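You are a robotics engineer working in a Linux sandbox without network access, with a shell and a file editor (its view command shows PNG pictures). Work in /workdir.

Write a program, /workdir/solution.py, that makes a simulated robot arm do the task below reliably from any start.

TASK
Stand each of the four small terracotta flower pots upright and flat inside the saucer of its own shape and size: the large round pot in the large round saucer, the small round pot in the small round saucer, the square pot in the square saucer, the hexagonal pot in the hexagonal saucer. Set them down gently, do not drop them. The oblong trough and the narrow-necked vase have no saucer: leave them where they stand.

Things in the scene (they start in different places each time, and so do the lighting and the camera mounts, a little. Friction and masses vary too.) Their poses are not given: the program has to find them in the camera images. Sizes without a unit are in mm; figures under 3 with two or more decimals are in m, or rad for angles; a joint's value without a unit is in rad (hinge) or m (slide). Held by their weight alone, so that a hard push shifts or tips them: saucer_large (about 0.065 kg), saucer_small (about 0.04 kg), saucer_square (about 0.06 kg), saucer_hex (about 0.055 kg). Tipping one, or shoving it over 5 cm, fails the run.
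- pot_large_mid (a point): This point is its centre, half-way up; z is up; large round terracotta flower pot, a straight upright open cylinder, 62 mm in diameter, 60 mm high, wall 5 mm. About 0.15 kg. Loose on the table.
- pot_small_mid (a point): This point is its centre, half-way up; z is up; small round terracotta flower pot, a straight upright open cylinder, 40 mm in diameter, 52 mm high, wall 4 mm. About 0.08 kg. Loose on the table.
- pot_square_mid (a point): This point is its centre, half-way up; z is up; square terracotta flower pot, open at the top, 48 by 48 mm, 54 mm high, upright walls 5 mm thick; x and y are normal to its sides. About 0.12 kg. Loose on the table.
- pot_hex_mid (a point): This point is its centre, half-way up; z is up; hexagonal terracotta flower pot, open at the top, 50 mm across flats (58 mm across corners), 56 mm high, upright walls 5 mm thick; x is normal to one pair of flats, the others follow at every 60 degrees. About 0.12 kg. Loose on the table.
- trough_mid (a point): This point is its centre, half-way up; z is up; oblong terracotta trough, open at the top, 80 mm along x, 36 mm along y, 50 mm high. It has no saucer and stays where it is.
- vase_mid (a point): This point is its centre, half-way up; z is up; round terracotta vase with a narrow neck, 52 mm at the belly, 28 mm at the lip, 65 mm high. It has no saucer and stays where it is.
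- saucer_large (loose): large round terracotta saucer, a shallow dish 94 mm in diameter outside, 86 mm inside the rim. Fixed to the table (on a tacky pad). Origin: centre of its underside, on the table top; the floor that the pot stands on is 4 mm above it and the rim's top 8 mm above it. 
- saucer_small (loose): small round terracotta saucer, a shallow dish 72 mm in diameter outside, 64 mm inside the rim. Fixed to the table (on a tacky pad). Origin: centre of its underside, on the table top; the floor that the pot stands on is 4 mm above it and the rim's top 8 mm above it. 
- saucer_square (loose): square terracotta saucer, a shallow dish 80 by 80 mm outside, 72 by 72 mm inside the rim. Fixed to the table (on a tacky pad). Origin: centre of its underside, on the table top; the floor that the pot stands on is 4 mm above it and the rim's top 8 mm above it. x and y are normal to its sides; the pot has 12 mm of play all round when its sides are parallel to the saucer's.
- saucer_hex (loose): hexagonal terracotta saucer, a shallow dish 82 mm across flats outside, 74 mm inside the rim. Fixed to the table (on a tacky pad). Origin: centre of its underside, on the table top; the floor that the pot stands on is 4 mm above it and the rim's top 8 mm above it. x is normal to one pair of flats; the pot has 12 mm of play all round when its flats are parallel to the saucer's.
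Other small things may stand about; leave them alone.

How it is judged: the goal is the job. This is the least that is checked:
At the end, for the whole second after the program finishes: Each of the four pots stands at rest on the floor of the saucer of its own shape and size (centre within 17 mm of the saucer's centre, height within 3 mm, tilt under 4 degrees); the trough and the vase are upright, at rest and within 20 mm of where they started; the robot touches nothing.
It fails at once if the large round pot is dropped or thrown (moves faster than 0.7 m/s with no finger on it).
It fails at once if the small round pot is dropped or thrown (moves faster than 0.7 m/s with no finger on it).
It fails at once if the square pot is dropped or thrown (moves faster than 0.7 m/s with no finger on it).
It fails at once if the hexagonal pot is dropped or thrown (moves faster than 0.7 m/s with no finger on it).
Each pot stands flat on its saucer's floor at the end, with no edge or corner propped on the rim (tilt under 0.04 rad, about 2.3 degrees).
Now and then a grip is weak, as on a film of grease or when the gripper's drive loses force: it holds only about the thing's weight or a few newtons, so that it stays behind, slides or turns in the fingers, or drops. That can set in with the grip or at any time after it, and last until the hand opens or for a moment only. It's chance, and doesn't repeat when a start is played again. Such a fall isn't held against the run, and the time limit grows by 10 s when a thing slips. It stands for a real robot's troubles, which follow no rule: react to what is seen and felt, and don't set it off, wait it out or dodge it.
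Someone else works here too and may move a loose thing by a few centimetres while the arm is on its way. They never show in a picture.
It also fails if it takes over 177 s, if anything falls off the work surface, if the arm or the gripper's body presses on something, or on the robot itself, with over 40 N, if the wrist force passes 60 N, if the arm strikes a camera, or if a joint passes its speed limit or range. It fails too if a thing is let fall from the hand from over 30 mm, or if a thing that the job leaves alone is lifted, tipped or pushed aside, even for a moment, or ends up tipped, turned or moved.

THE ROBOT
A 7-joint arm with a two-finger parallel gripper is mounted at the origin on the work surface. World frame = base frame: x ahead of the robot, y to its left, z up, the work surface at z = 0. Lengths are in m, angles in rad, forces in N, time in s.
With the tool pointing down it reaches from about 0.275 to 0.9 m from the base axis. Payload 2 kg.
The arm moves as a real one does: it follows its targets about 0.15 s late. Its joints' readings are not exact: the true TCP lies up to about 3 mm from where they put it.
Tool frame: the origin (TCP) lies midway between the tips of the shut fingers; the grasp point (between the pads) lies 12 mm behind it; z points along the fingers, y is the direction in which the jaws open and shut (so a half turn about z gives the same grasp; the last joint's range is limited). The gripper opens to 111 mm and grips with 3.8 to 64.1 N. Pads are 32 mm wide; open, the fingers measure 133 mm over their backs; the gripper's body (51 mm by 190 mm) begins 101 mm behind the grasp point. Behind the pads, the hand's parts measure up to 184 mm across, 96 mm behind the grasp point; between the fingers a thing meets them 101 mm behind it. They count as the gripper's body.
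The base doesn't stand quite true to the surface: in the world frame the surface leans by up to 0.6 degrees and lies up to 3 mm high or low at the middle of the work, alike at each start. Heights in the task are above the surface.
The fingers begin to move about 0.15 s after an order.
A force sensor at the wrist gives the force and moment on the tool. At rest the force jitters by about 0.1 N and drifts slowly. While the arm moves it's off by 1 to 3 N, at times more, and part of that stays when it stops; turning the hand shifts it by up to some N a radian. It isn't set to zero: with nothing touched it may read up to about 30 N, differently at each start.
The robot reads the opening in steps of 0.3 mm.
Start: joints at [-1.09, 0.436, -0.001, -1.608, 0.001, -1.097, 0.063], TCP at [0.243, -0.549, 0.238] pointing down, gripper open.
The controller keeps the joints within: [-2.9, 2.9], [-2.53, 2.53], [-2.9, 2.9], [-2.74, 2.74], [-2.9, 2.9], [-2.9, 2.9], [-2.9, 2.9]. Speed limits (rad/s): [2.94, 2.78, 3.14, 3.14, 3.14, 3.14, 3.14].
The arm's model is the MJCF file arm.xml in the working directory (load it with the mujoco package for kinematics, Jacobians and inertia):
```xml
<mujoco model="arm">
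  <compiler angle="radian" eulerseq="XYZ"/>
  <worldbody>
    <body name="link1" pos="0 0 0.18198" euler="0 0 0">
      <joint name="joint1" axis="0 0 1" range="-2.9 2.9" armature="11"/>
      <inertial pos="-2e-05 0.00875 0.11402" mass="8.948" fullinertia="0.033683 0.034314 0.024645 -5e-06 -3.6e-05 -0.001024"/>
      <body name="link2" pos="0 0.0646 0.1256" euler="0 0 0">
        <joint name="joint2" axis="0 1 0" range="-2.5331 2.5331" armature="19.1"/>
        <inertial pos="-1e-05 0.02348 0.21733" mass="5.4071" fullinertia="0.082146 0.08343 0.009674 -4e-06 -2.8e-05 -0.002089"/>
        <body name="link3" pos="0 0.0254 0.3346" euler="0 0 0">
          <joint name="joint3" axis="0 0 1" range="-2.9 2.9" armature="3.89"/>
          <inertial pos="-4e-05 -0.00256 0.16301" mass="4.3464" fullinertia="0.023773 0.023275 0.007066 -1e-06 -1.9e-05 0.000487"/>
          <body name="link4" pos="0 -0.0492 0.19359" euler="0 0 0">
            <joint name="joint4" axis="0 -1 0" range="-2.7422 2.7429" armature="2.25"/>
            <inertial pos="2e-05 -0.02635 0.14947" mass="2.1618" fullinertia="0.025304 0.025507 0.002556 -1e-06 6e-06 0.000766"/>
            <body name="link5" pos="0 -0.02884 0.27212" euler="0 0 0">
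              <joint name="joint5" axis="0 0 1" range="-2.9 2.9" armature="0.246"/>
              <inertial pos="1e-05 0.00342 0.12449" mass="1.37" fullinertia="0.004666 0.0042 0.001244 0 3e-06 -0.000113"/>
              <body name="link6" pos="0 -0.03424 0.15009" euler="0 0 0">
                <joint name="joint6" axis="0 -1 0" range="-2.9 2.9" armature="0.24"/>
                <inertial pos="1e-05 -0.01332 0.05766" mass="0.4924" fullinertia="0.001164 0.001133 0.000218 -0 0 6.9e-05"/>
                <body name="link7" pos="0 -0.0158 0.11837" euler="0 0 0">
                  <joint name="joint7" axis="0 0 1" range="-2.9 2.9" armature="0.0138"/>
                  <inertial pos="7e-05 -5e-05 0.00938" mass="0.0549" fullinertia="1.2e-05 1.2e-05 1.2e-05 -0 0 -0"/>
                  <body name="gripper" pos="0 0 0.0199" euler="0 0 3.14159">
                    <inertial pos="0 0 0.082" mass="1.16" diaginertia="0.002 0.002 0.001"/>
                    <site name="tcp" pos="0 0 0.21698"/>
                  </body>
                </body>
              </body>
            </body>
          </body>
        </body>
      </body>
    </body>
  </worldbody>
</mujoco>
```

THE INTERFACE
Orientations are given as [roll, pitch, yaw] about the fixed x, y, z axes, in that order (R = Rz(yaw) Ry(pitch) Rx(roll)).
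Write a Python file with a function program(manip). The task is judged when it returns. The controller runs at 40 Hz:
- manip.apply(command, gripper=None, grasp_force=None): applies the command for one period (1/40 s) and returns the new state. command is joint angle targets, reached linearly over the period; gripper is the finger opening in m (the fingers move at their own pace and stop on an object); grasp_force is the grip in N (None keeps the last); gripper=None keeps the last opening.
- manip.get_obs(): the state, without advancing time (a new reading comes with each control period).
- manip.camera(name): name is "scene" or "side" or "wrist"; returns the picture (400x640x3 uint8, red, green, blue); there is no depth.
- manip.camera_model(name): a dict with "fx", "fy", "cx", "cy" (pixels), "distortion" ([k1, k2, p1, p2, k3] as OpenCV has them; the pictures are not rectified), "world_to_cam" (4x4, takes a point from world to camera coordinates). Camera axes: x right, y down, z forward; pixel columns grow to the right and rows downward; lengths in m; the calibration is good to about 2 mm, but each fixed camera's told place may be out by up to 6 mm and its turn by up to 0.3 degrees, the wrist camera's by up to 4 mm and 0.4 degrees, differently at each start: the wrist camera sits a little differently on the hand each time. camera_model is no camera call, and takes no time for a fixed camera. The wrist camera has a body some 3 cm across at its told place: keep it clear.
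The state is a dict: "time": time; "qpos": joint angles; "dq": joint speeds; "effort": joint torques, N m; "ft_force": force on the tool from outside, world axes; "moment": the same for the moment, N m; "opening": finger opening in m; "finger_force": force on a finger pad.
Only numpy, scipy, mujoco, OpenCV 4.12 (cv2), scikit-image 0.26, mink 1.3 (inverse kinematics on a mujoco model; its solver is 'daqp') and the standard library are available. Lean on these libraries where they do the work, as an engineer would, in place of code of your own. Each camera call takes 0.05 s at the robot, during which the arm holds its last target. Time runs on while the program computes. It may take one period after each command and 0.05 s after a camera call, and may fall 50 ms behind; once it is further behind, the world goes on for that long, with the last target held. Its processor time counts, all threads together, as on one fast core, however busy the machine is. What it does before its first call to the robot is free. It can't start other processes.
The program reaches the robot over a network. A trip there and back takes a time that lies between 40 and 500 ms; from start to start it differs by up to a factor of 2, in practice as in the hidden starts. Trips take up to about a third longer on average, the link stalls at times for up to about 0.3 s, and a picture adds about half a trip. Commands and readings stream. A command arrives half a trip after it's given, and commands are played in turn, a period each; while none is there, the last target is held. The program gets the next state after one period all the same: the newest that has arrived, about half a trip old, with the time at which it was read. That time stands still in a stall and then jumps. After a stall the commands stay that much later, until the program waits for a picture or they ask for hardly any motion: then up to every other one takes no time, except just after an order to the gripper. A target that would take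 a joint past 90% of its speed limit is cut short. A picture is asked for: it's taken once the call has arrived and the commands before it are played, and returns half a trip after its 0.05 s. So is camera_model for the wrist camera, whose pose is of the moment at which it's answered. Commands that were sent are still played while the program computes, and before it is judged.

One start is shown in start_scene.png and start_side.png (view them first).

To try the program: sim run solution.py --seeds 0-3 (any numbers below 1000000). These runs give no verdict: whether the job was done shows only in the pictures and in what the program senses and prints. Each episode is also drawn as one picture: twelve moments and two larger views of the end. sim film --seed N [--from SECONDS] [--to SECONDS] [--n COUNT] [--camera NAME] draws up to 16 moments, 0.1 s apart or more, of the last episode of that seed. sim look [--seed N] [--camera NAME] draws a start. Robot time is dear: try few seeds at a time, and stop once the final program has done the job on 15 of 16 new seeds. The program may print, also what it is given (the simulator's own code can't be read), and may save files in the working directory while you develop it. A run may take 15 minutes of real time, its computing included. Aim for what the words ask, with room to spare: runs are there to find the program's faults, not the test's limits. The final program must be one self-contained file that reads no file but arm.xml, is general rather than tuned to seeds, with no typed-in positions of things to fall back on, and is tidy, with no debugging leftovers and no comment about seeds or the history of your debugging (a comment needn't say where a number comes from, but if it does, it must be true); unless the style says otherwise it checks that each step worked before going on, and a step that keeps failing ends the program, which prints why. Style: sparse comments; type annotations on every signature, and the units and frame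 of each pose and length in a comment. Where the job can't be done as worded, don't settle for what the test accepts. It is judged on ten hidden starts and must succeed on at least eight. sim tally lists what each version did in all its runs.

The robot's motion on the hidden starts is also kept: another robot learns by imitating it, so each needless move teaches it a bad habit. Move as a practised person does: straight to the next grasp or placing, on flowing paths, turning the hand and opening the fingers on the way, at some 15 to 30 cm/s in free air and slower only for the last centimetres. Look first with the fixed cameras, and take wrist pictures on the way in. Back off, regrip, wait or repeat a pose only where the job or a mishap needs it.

View /workdir/start_scene.png

View /workdir/start_side.png

```bash
cd /workdir; ls -la; sim --help; sim run --help; sim look --help; sim film --help; nproc; python -V
```

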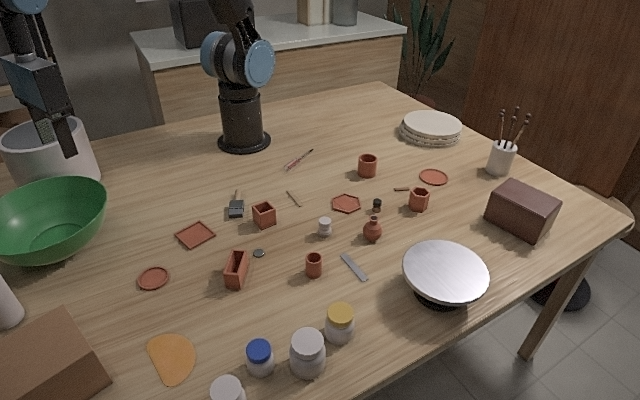

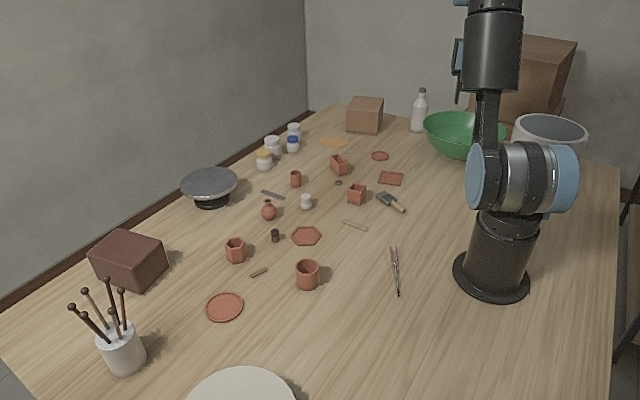

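```text
total 744
drwxr-xr-x  3 agent agent   4096 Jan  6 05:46 .
drwxr-xr-x 23 root  root    4096 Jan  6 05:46 ..
-rw-r--r--  1 agent agent   2414 Jan  1  1970 arm.xml
drwxr-xr-x  2 agent agent   4096 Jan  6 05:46 pics
-rw-r--r--  1 agent agent 381669 Jan  1  1970 start_scene.png
-rw-r--r--  1 agent agent 356510 Jan  1  1970 start_side.png
usage: sim [-h] {run,look,film,tally} ...

positional arguments:
  {run,look,film,tally}

options:
  -h, --help            show this help message and exit
usage: sim run [-h] [--seeds SEEDS] [--film] program

positional arguments:
  program

options:
  -h, --help     show this help message and exit
  --seeds SEEDS
  --film
usage: sim look [-h] [--seed SEED] [--camera CAMERA]

options:
  -h, --help       show this help message and exit
  --seed SEED
  --camera CAMERA
usage: sim film [-h] [--seed SEED] [--from START] [--to STOP] [--n N]
                [--camera CAMERA]

options:
  -h, --help       show this help message and exit
  --seed SEED
  --from START
  --to STOP
  --n N
  --camera CAMERA
4
Python 3.13.15
```

```bash
cd /workdir; for s in 1 2 3; do sim look --seed $s; done; sim look --seed 1 --camera wrist; ls pics; sim tally
```

```text
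picture: /workdir/pics/look_1.png
picture: /workdir/pics/look_2.png
picture: /workdir/pics/look_3.png
picture: /workdir/pics/look_4.png
look_1.png
look_2.png
look_3.png
look_4.png
no runs yet
```

View /workdir/pics/look_1.png

View /workdir/pics/look_2.png

View /workdir/pics/look_3.png

View /workdir/pics/look_4.png

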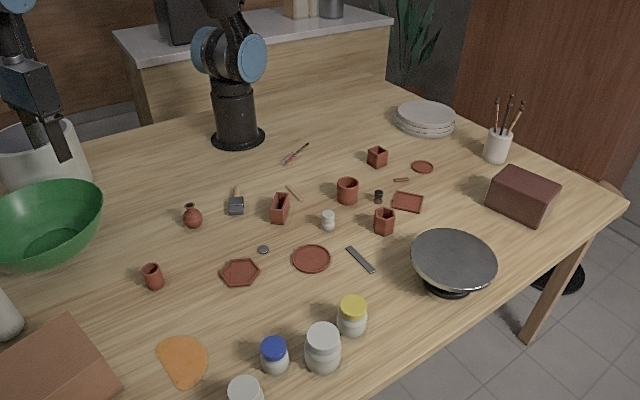

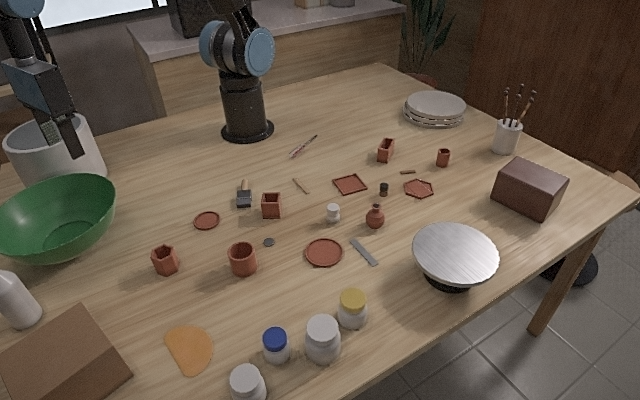

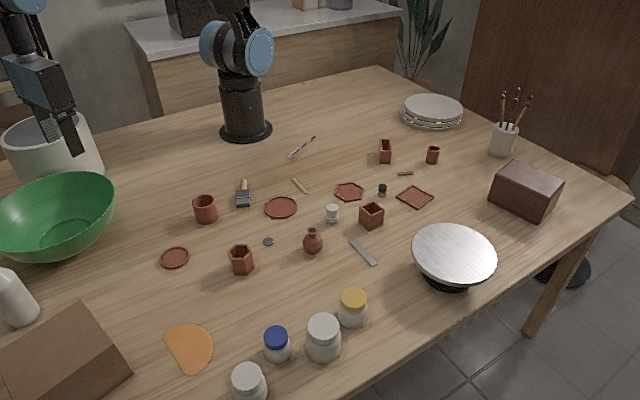

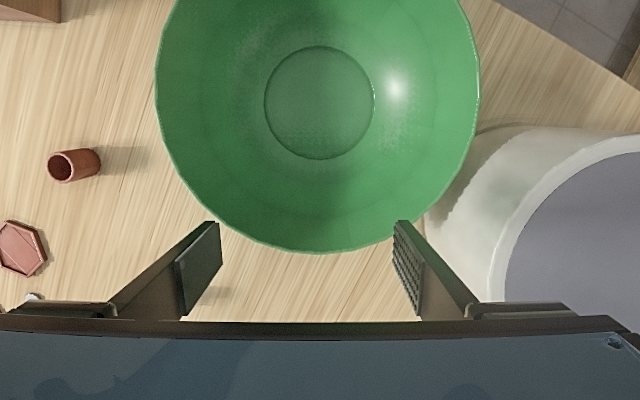

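```bash
cd /workdir; mkdir -p dev/data; cat > dev/probe.py <<'E'
import numpy as np, pickle, time, os
def program(manip):
    d={'obs':manip.get_obs()}
    for c in ('scene','side','wrist'):
        d[c]=(manip.camera(c),manip.camera_model(c)); print(c,manip.get_obs()['time'])
    n=len(os.listdir('/workdir/dev/data'))
    pickle.dump(d,open(f'/workdir/dev/data/p{int(d["scene"][0].sum())}.pkl','wb'))
    np.set_printoptions(precision=4,suppress=True)
    print(d['obs'])
    for c in ('scene','side','wrist'): print(d[c][1])
E
time sim run dev/probe.py --seeds 0-1; ls dev/data
```

```text
seed 0: ran (2.36 s)
  peaks (forces smoothed over 0.04 s; joint_speed as a share of its limit): {'wrist_N': 0.03, 'joint_speed': 0.0}
  printed:
    scene 0.2167
    side 0.5167
    wrist 0.975
    {'time': 0.0, 'qpos': array([-1.0896,  0.437 , -0.0011, -1.6082,  0.0007, -1.0971,  0.063 ]), 'dq': array([-0.003 , -0.0013, -0.0025,  0.0002,  0.0013,  0.0038,  0.0006]), 'effort': array([  0.1581, -39.3849,  -1.975 ,  15.2579,  -0.6984,   0.0126,
             0.0115]), 'ft_force': array([  9.4835,  18.5165, -31.0335]), 'moment': array([ 0.5895, -0.0272,  0.1628]), 'finger_force': 0.0, 'opening': 0.111195}
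    {'fx': 390.9137782839517, 'fy': 390.9137782839517, 'cx': 320.2635693490549, 'cy': 202.58214902666015, 'distortion': array([-0.0802,  0.    ,  0.    ,  0.    ,  0.    ]), 'world_to_cam': array([[ 0.5227,  0.8525, -0.0007, -0.2839],
           [ 0.5428, -0.3334, -0.7708, -0.2546],
           [-0.6574,  0.4026, -0.6371,  1.4373],
           [ 0.    ,  0.    ,  0.    ,  1.    ]])}
    {'fx': 403.6172729957354, 'fy': 403.6172729957354, 'cx': 316.84109269355685, 'cy': 198.8647573440269, 'distortion': array([-0.0673,  0.    ,  0.    ,  0.    ,  0.    ]), 'world_to_cam': array([[-0.8267, -0.5623,  0.019 ,  0.4489],
           [-0.332 ,  0.4604, -0.8233,  0.2272],
           [ 0.4542, -0.6869, -0.5673,  1.0302],
           [ 0.    ,  0.    ,  0.    ,  1.    ]])}
    {'fx': 323.88426250137405, 'fy': 323.88426250137405, 'cx': 324.81197705829567, 'cy': 198.32254706727622, 'distortion': array([-0.0647,  0.    ,  0.    ,  0.    ,  0.    ]), 'world_to_cam': array([[-0.9144, -0.4047, -0.0001, -0.0104],
           [-0.3923,  0.8863,  0.2463,  0.5503],
           [-0.0996,  0.2252, -0.9692,  0.5894],
           [ 0.    ,  0.    ,  0.    ,  1.    ]])}
seed 1: ran (2.16 s)
  peaks (forces smoothed over 0.04 s; joint_speed as a share of its limit): {'wrist_N': 0.03, 'joint_speed': 0.0}
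  printed:
    scene 0.1833
    side 0.4167
    wrist 0.7917
    {'time': 0.0, 'qpos': array([-1.0896,  0.437 , -0.0011, -1.6082,  0.0007, -1.0971,  0.063 ]), 'dq': array([-0.0025, -0.0002,  0.0031,  0.0027,  0.0016,  0.0016,  0.0015]), 'effort': array([  0.1597, -39.3724,  -1.9689,  15.2728,  -0.6873,   0.0174,
             0.0113]), 'ft_force': array([  2.8373, -17.4461,  -7.9969]), 'moment': array([ 0.0463, -0.0003,  0.0073]), 'finger_force': 0.0, 'opening': 0.111195}
    {'fx': 390.9137782839517, 'fy': 390.9137782839517, 'cx': 320.2635693490549, 'cy': 202.58214902666015, 'distortion': array([-0.0802,  0.    ,  0.    ,  0.    ,  0.    ]), 'world_to_cam': array([[ 0.5446,  0.8387,  0.004 , -0.3033],
           [ 0.5134, -0.3297, -0.7923, -0.2402],
           [-0.6631,  0.4335, -0.6102,  1.4259],
           [ 0.    ,  0.    ,  0.    ,  1.    ]])}
    {'fx': 403.6172729957354, 'fy': 403.6172729957354, 'cx': 316.84109269355685, 'cy': 198.8647573440269, 'distortion': array([-0.0673,  0.    ,  0.    ,  0.    ,  0.    ]), 'world_to_cam': array([[-0.8416, -0.5399, -0.0141,  0.4623],
           [-0.2998,  0.4888, -0.8193,  0.2052],
           [ 0.4492, -0.6853, -0.5732,  1.0515],
           [ 0.    ,  0.    ,  0.    ,  1.    ]])}
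    {'fx': 323.88426250137405, 'fy': 323.88426250137405, 'cx': 324.81197705829567, 'cy': 198.32254706727622, 'distortion': array([-0.0647,  0.    ,  0.    ,  0.    ,  0.    ]), 'world_to_cam': array([[-0.9144, -0.4047, -0.0001, -0.0104],
           [-0.3923,  0.8863,  0.2463,  0.5503],
           [-0.0996,  0.2252, -0.9692,  0.5894],
           [ 0.    ,  0.    ,  0.    ,  1.    ]])}
2 run
p70895545.pkl
p76186912.pkl

real	0m4.051s
user	0m0.028s
sys	0m0.005s
```

```bash
cd /workdir; cat > dev/a.py <<'E'
import pickle,glob,numpy as np,mujoco,cv2
np.set_printoptions(precision=4,suppress=True)
m=mujoco.MjModel.from_xml_path('arm.xml');D=mujoco.MjData(m)
rows=[]
for f in sorted(glob.glob('dev/data/p*.pkl')):
    d=pickle.load(open(f,'rb'))
    D.qpos[:]=d['obs']['qpos'];mujoco.mj_kinematics(m,D)
    T=np.eye(4);T[:3,:3]=D.site_xmat[0].reshape(3,3);T[:3,3]=D.site_xpos[0]
    print(T);print(np.linalg.inv(T)@np.linalg.inv(d['wrist'][1]['world_to_cam']))
    r=[]
    for c in ('scene','side'):
        im,M=d[c];W=M['world_to_cam'];print(c,np.linalg.inv(W)[:3,3])
        X,Y=np.meshgrid(np.arange(0.1,1.1,.002),np.arange(-.75,.75,.002),indexing='ij')
        P=np.stack([X,Y,0*X],-1)@W[:3,:3].T+W[:3,3]
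        p=P[...,:2]/P[...,2:];p*=1+M['distortion'][0]*(p**2).sum(-1,keepdims=True)
        o=cv2.remap(im,(p[...,0]*M['fx']+M['cx']).astype('f'),(p[...,1]*M['fy']+M['cy']).astype('f'),cv2.INTER_CUBIC)
        o[::50]=255;o[:,25::50]=255
        r.append(o)
    rows.append(np.hstack(r))
cv2.imwrite('dev/o.png',np.vstack(rows)[...,::-1])
cv2.imwrite('dev/o2.png',np.vstack([cv2.resize(d['scene'][0][130:310,120:470],None,fx=4,fy=4,interpolation=cv2.INTER_CUBIC),cv2.resize(d['side'][0][130:340,120:470],None,fx=4,fy=4,interpolation=cv2.INTER_CUBIC)])[...,::-1])
E
python dev/a.py
```

View /workdir/dev/o.png

View /workdir/dev/o2.png

```text
[[ 0.4049 -0.9144 -0.0002  0.243 ]
 [-0.9144 -0.4049  0.0007 -0.5485]
 [-0.0007 -0.0001 -1.      0.238 ]
 [ 0.      0.      0.      1.    ]]
[[-0.0001 -0.9694 -0.2455  0.0784]
 [ 1.     -0.0001  0.      0.0105]
 [-0.0001 -0.2455  0.9694 -0.1977]
 [ 0.      0.      0.      1.    ]]
scene [ 1.2314 -0.4215  0.7192]
side [-0.0213  0.8555  0.763 ]
[[ 0.4049 -0.9144 -0.0002  0.243 ]
 [-0.9144 -0.4049  0.0007 -0.5485]
 [-0.0007 -0.0001 -1.      0.238 ]
 [ 0.      0.      0.      1.    ]]
[[-0.0001 -0.9694 -0.2455  0.0784]
 [ 1.     -0.0001  0.      0.0105]
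 [-0.0001 -0.2455  0.9694 -0.1977]
 [ 0.      0.      0.      1.    ]]
scene [ 1.2341 -0.443   0.6809]
side [-0.0217  0.8698  0.7774]
```

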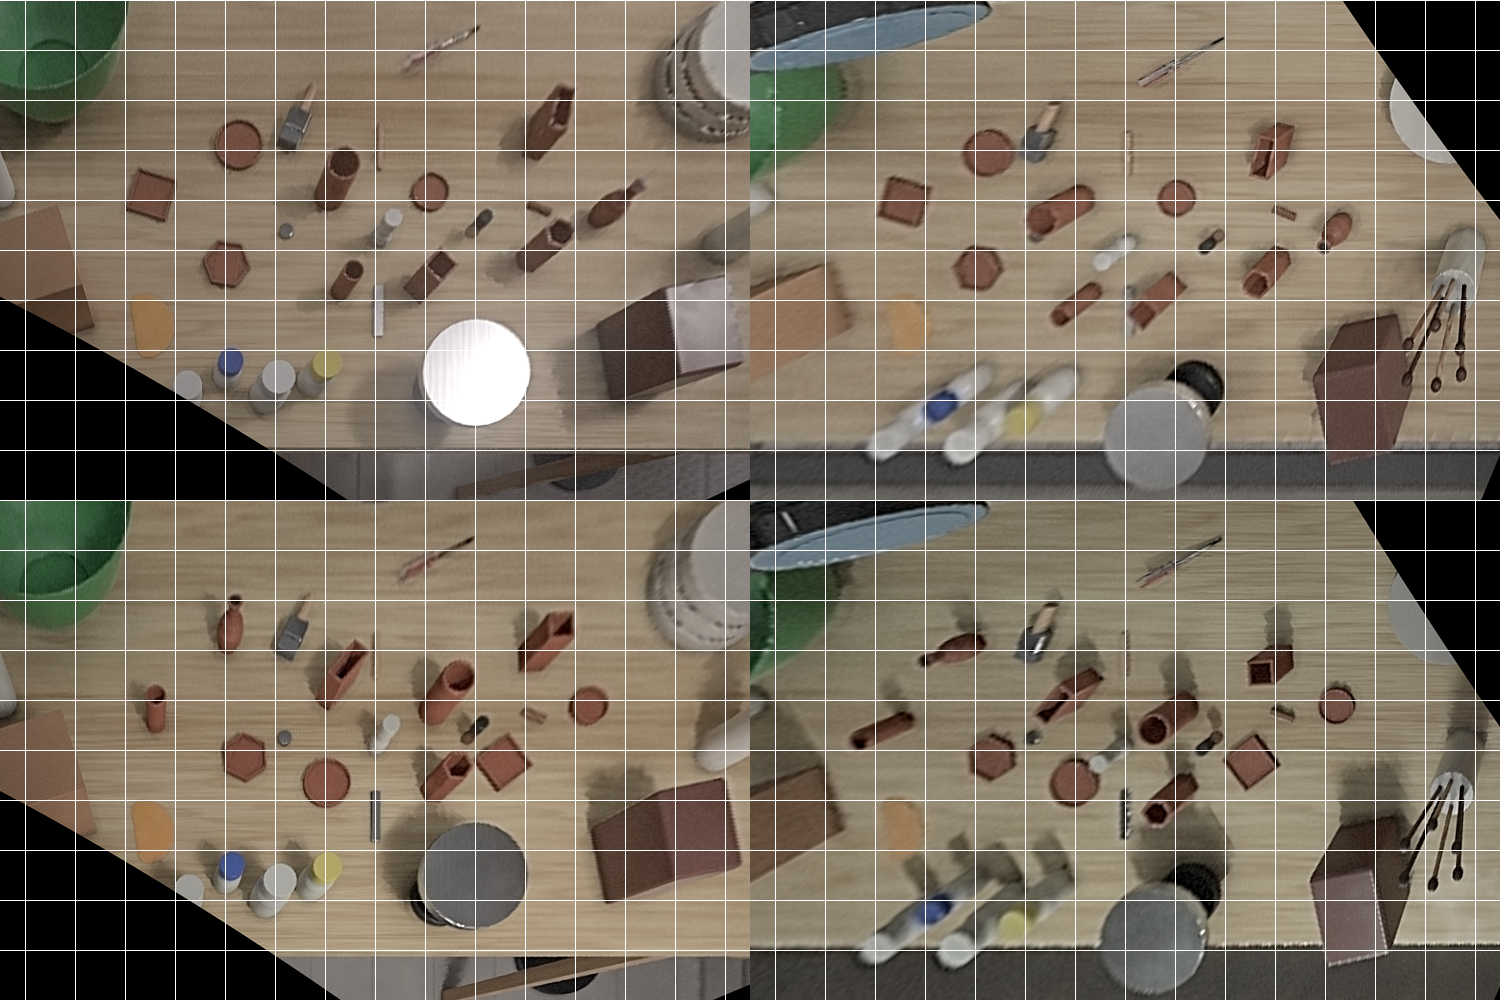

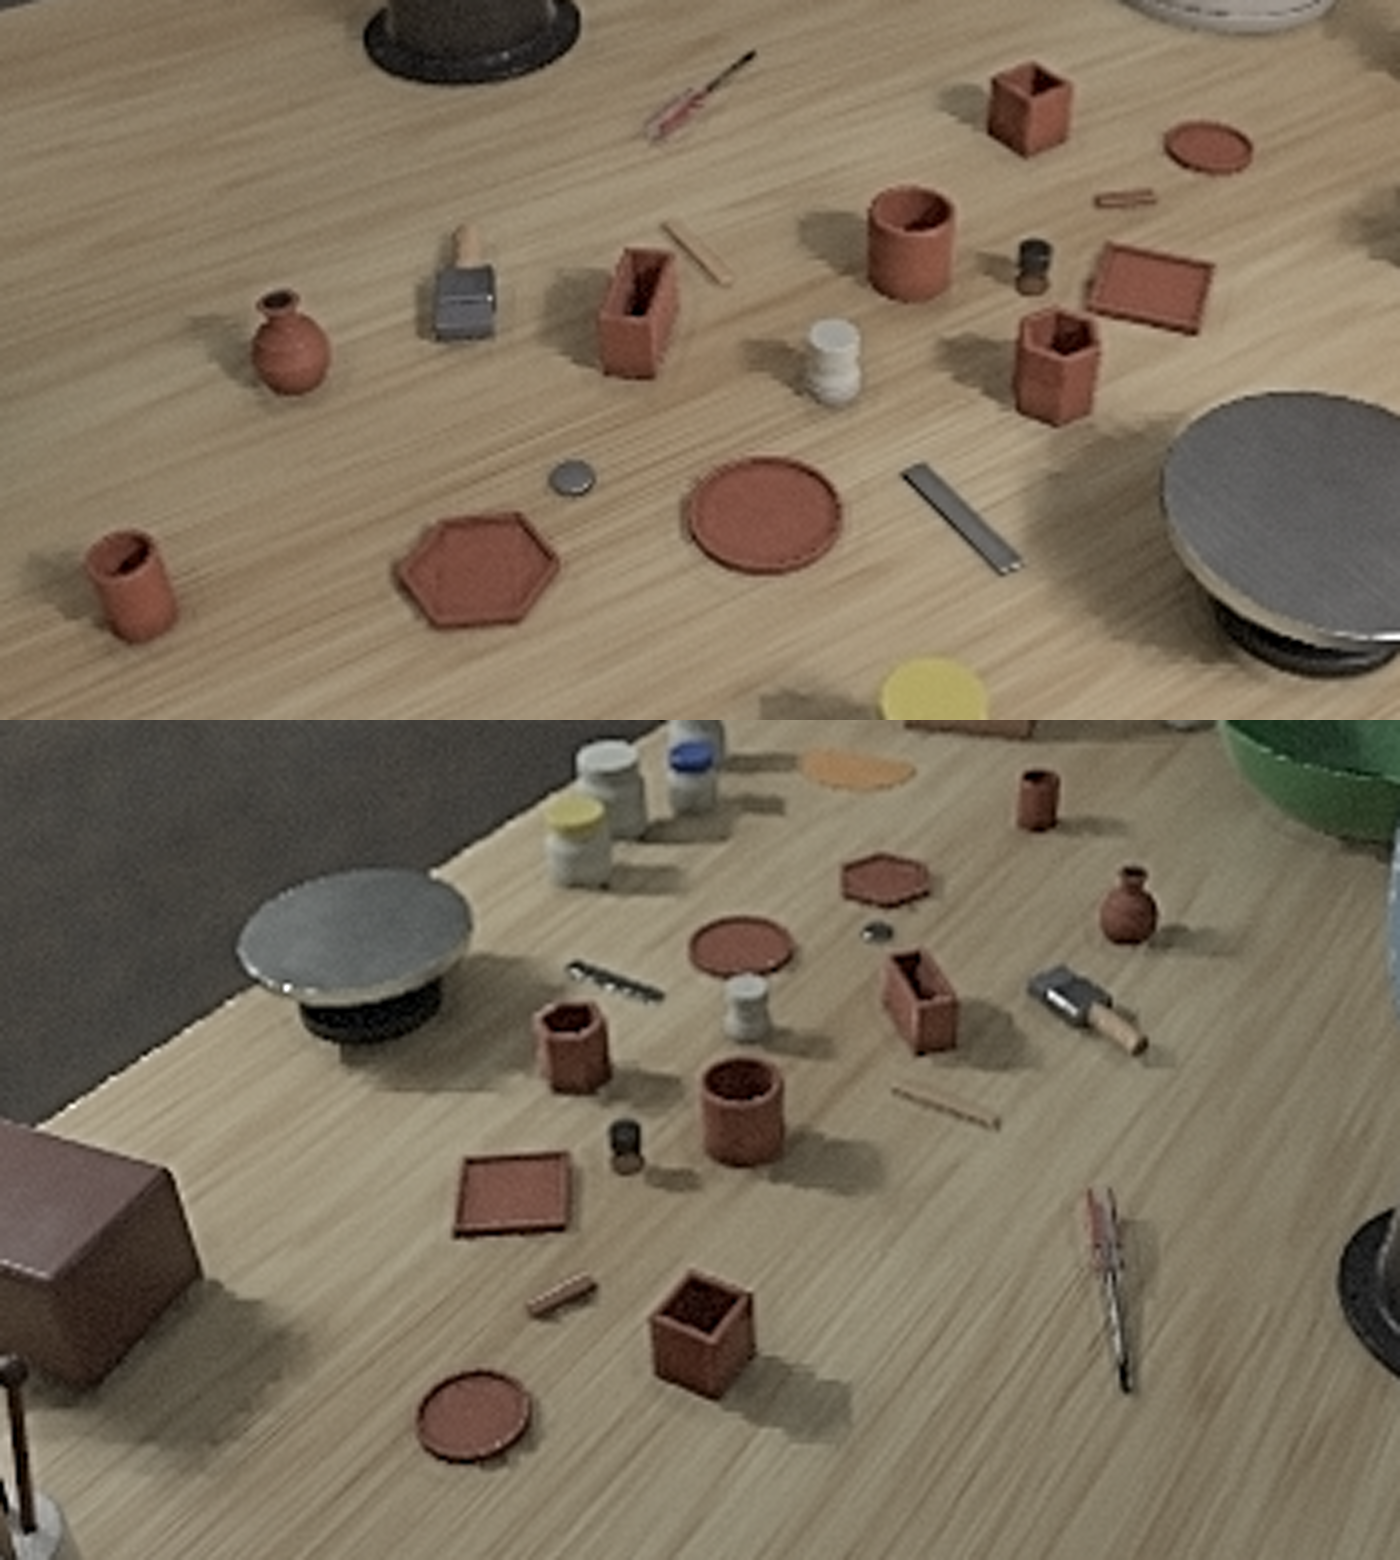

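```bash
cd /workdir; sed -i '/print(d\[/d; /for c in (.scene.,.side.,.wrist.): print/d' dev/probe.py; sim run dev/probe.py --seeds 2-11 | grep -E "seed|side"
cat > dev/b.py <<'E'
import pickle,glob,numpy as np,cv2
rows=[]
for f in sorted(glob.glob('dev/data/p*.pkl'))[::2]:
    d=pickle.load(open(f,'rb'));r=[]
    for c in ('scene','side'):
        im=d[c][0][120:340,100:480];I=im.astype('f');R,G,B=I.transpose(2,0,1)
        w=np.median(I.reshape(-1,3),0);a=(w[0]-w[1])/(w[1]-w[2]);print(w,a)
        F=((R-G)-a*(G-B))/(R+15)
        r+=[im,cv2.applyColorMap(np.clip(F*500+30,0,255).astype('u1'),cv2.COLORMAP_TURBO)[...,::-1]]
    rows.append(np.hstack(r))
cv2.imwrite('dev/o.png',np.vstack(rows)[...,::-1])
E
python dev/b.py
```

View /workdir/dev/o.png

```text
seed 2: ran (2.05 s)
    side 0.375
seed 3: ran (2.03 s)
    side 0.3667
seed 4: ran (2.02 s)
    side 0.3667
seed 5: ran (2.0 s)
    side 0.35
seed 6: ran (2.02 s)
    side 0.3667
seed 7: ran (2.06 s)
    side 0.3833
seed 8: ran (2.08 s)
    side 0.3917
seed 9: ran (2.45 s)
    side 0.55
seed 10: ran (2.06 s)
    side 0.3833
seed 11: ran (2.13 s)
    side 0.4083
[145. 122. 102.] 1.15
[149. 132. 112.] 0.85
[144. 122. 102.] 1.1
[125. 111.  96.] 0.93333334
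[140. 123. 102.] 0.8095238
[143. 129. 108.] 0.6666667
[144. 124. 100.] 0.8333333
[142. 130. 112.] 0.6666667
[146. 129. 107.] 0.77272725
[160. 146. 121.] 0.56
[144. 123. 104.] 1.1052631
[157. 140. 118.] 0.77272725
```

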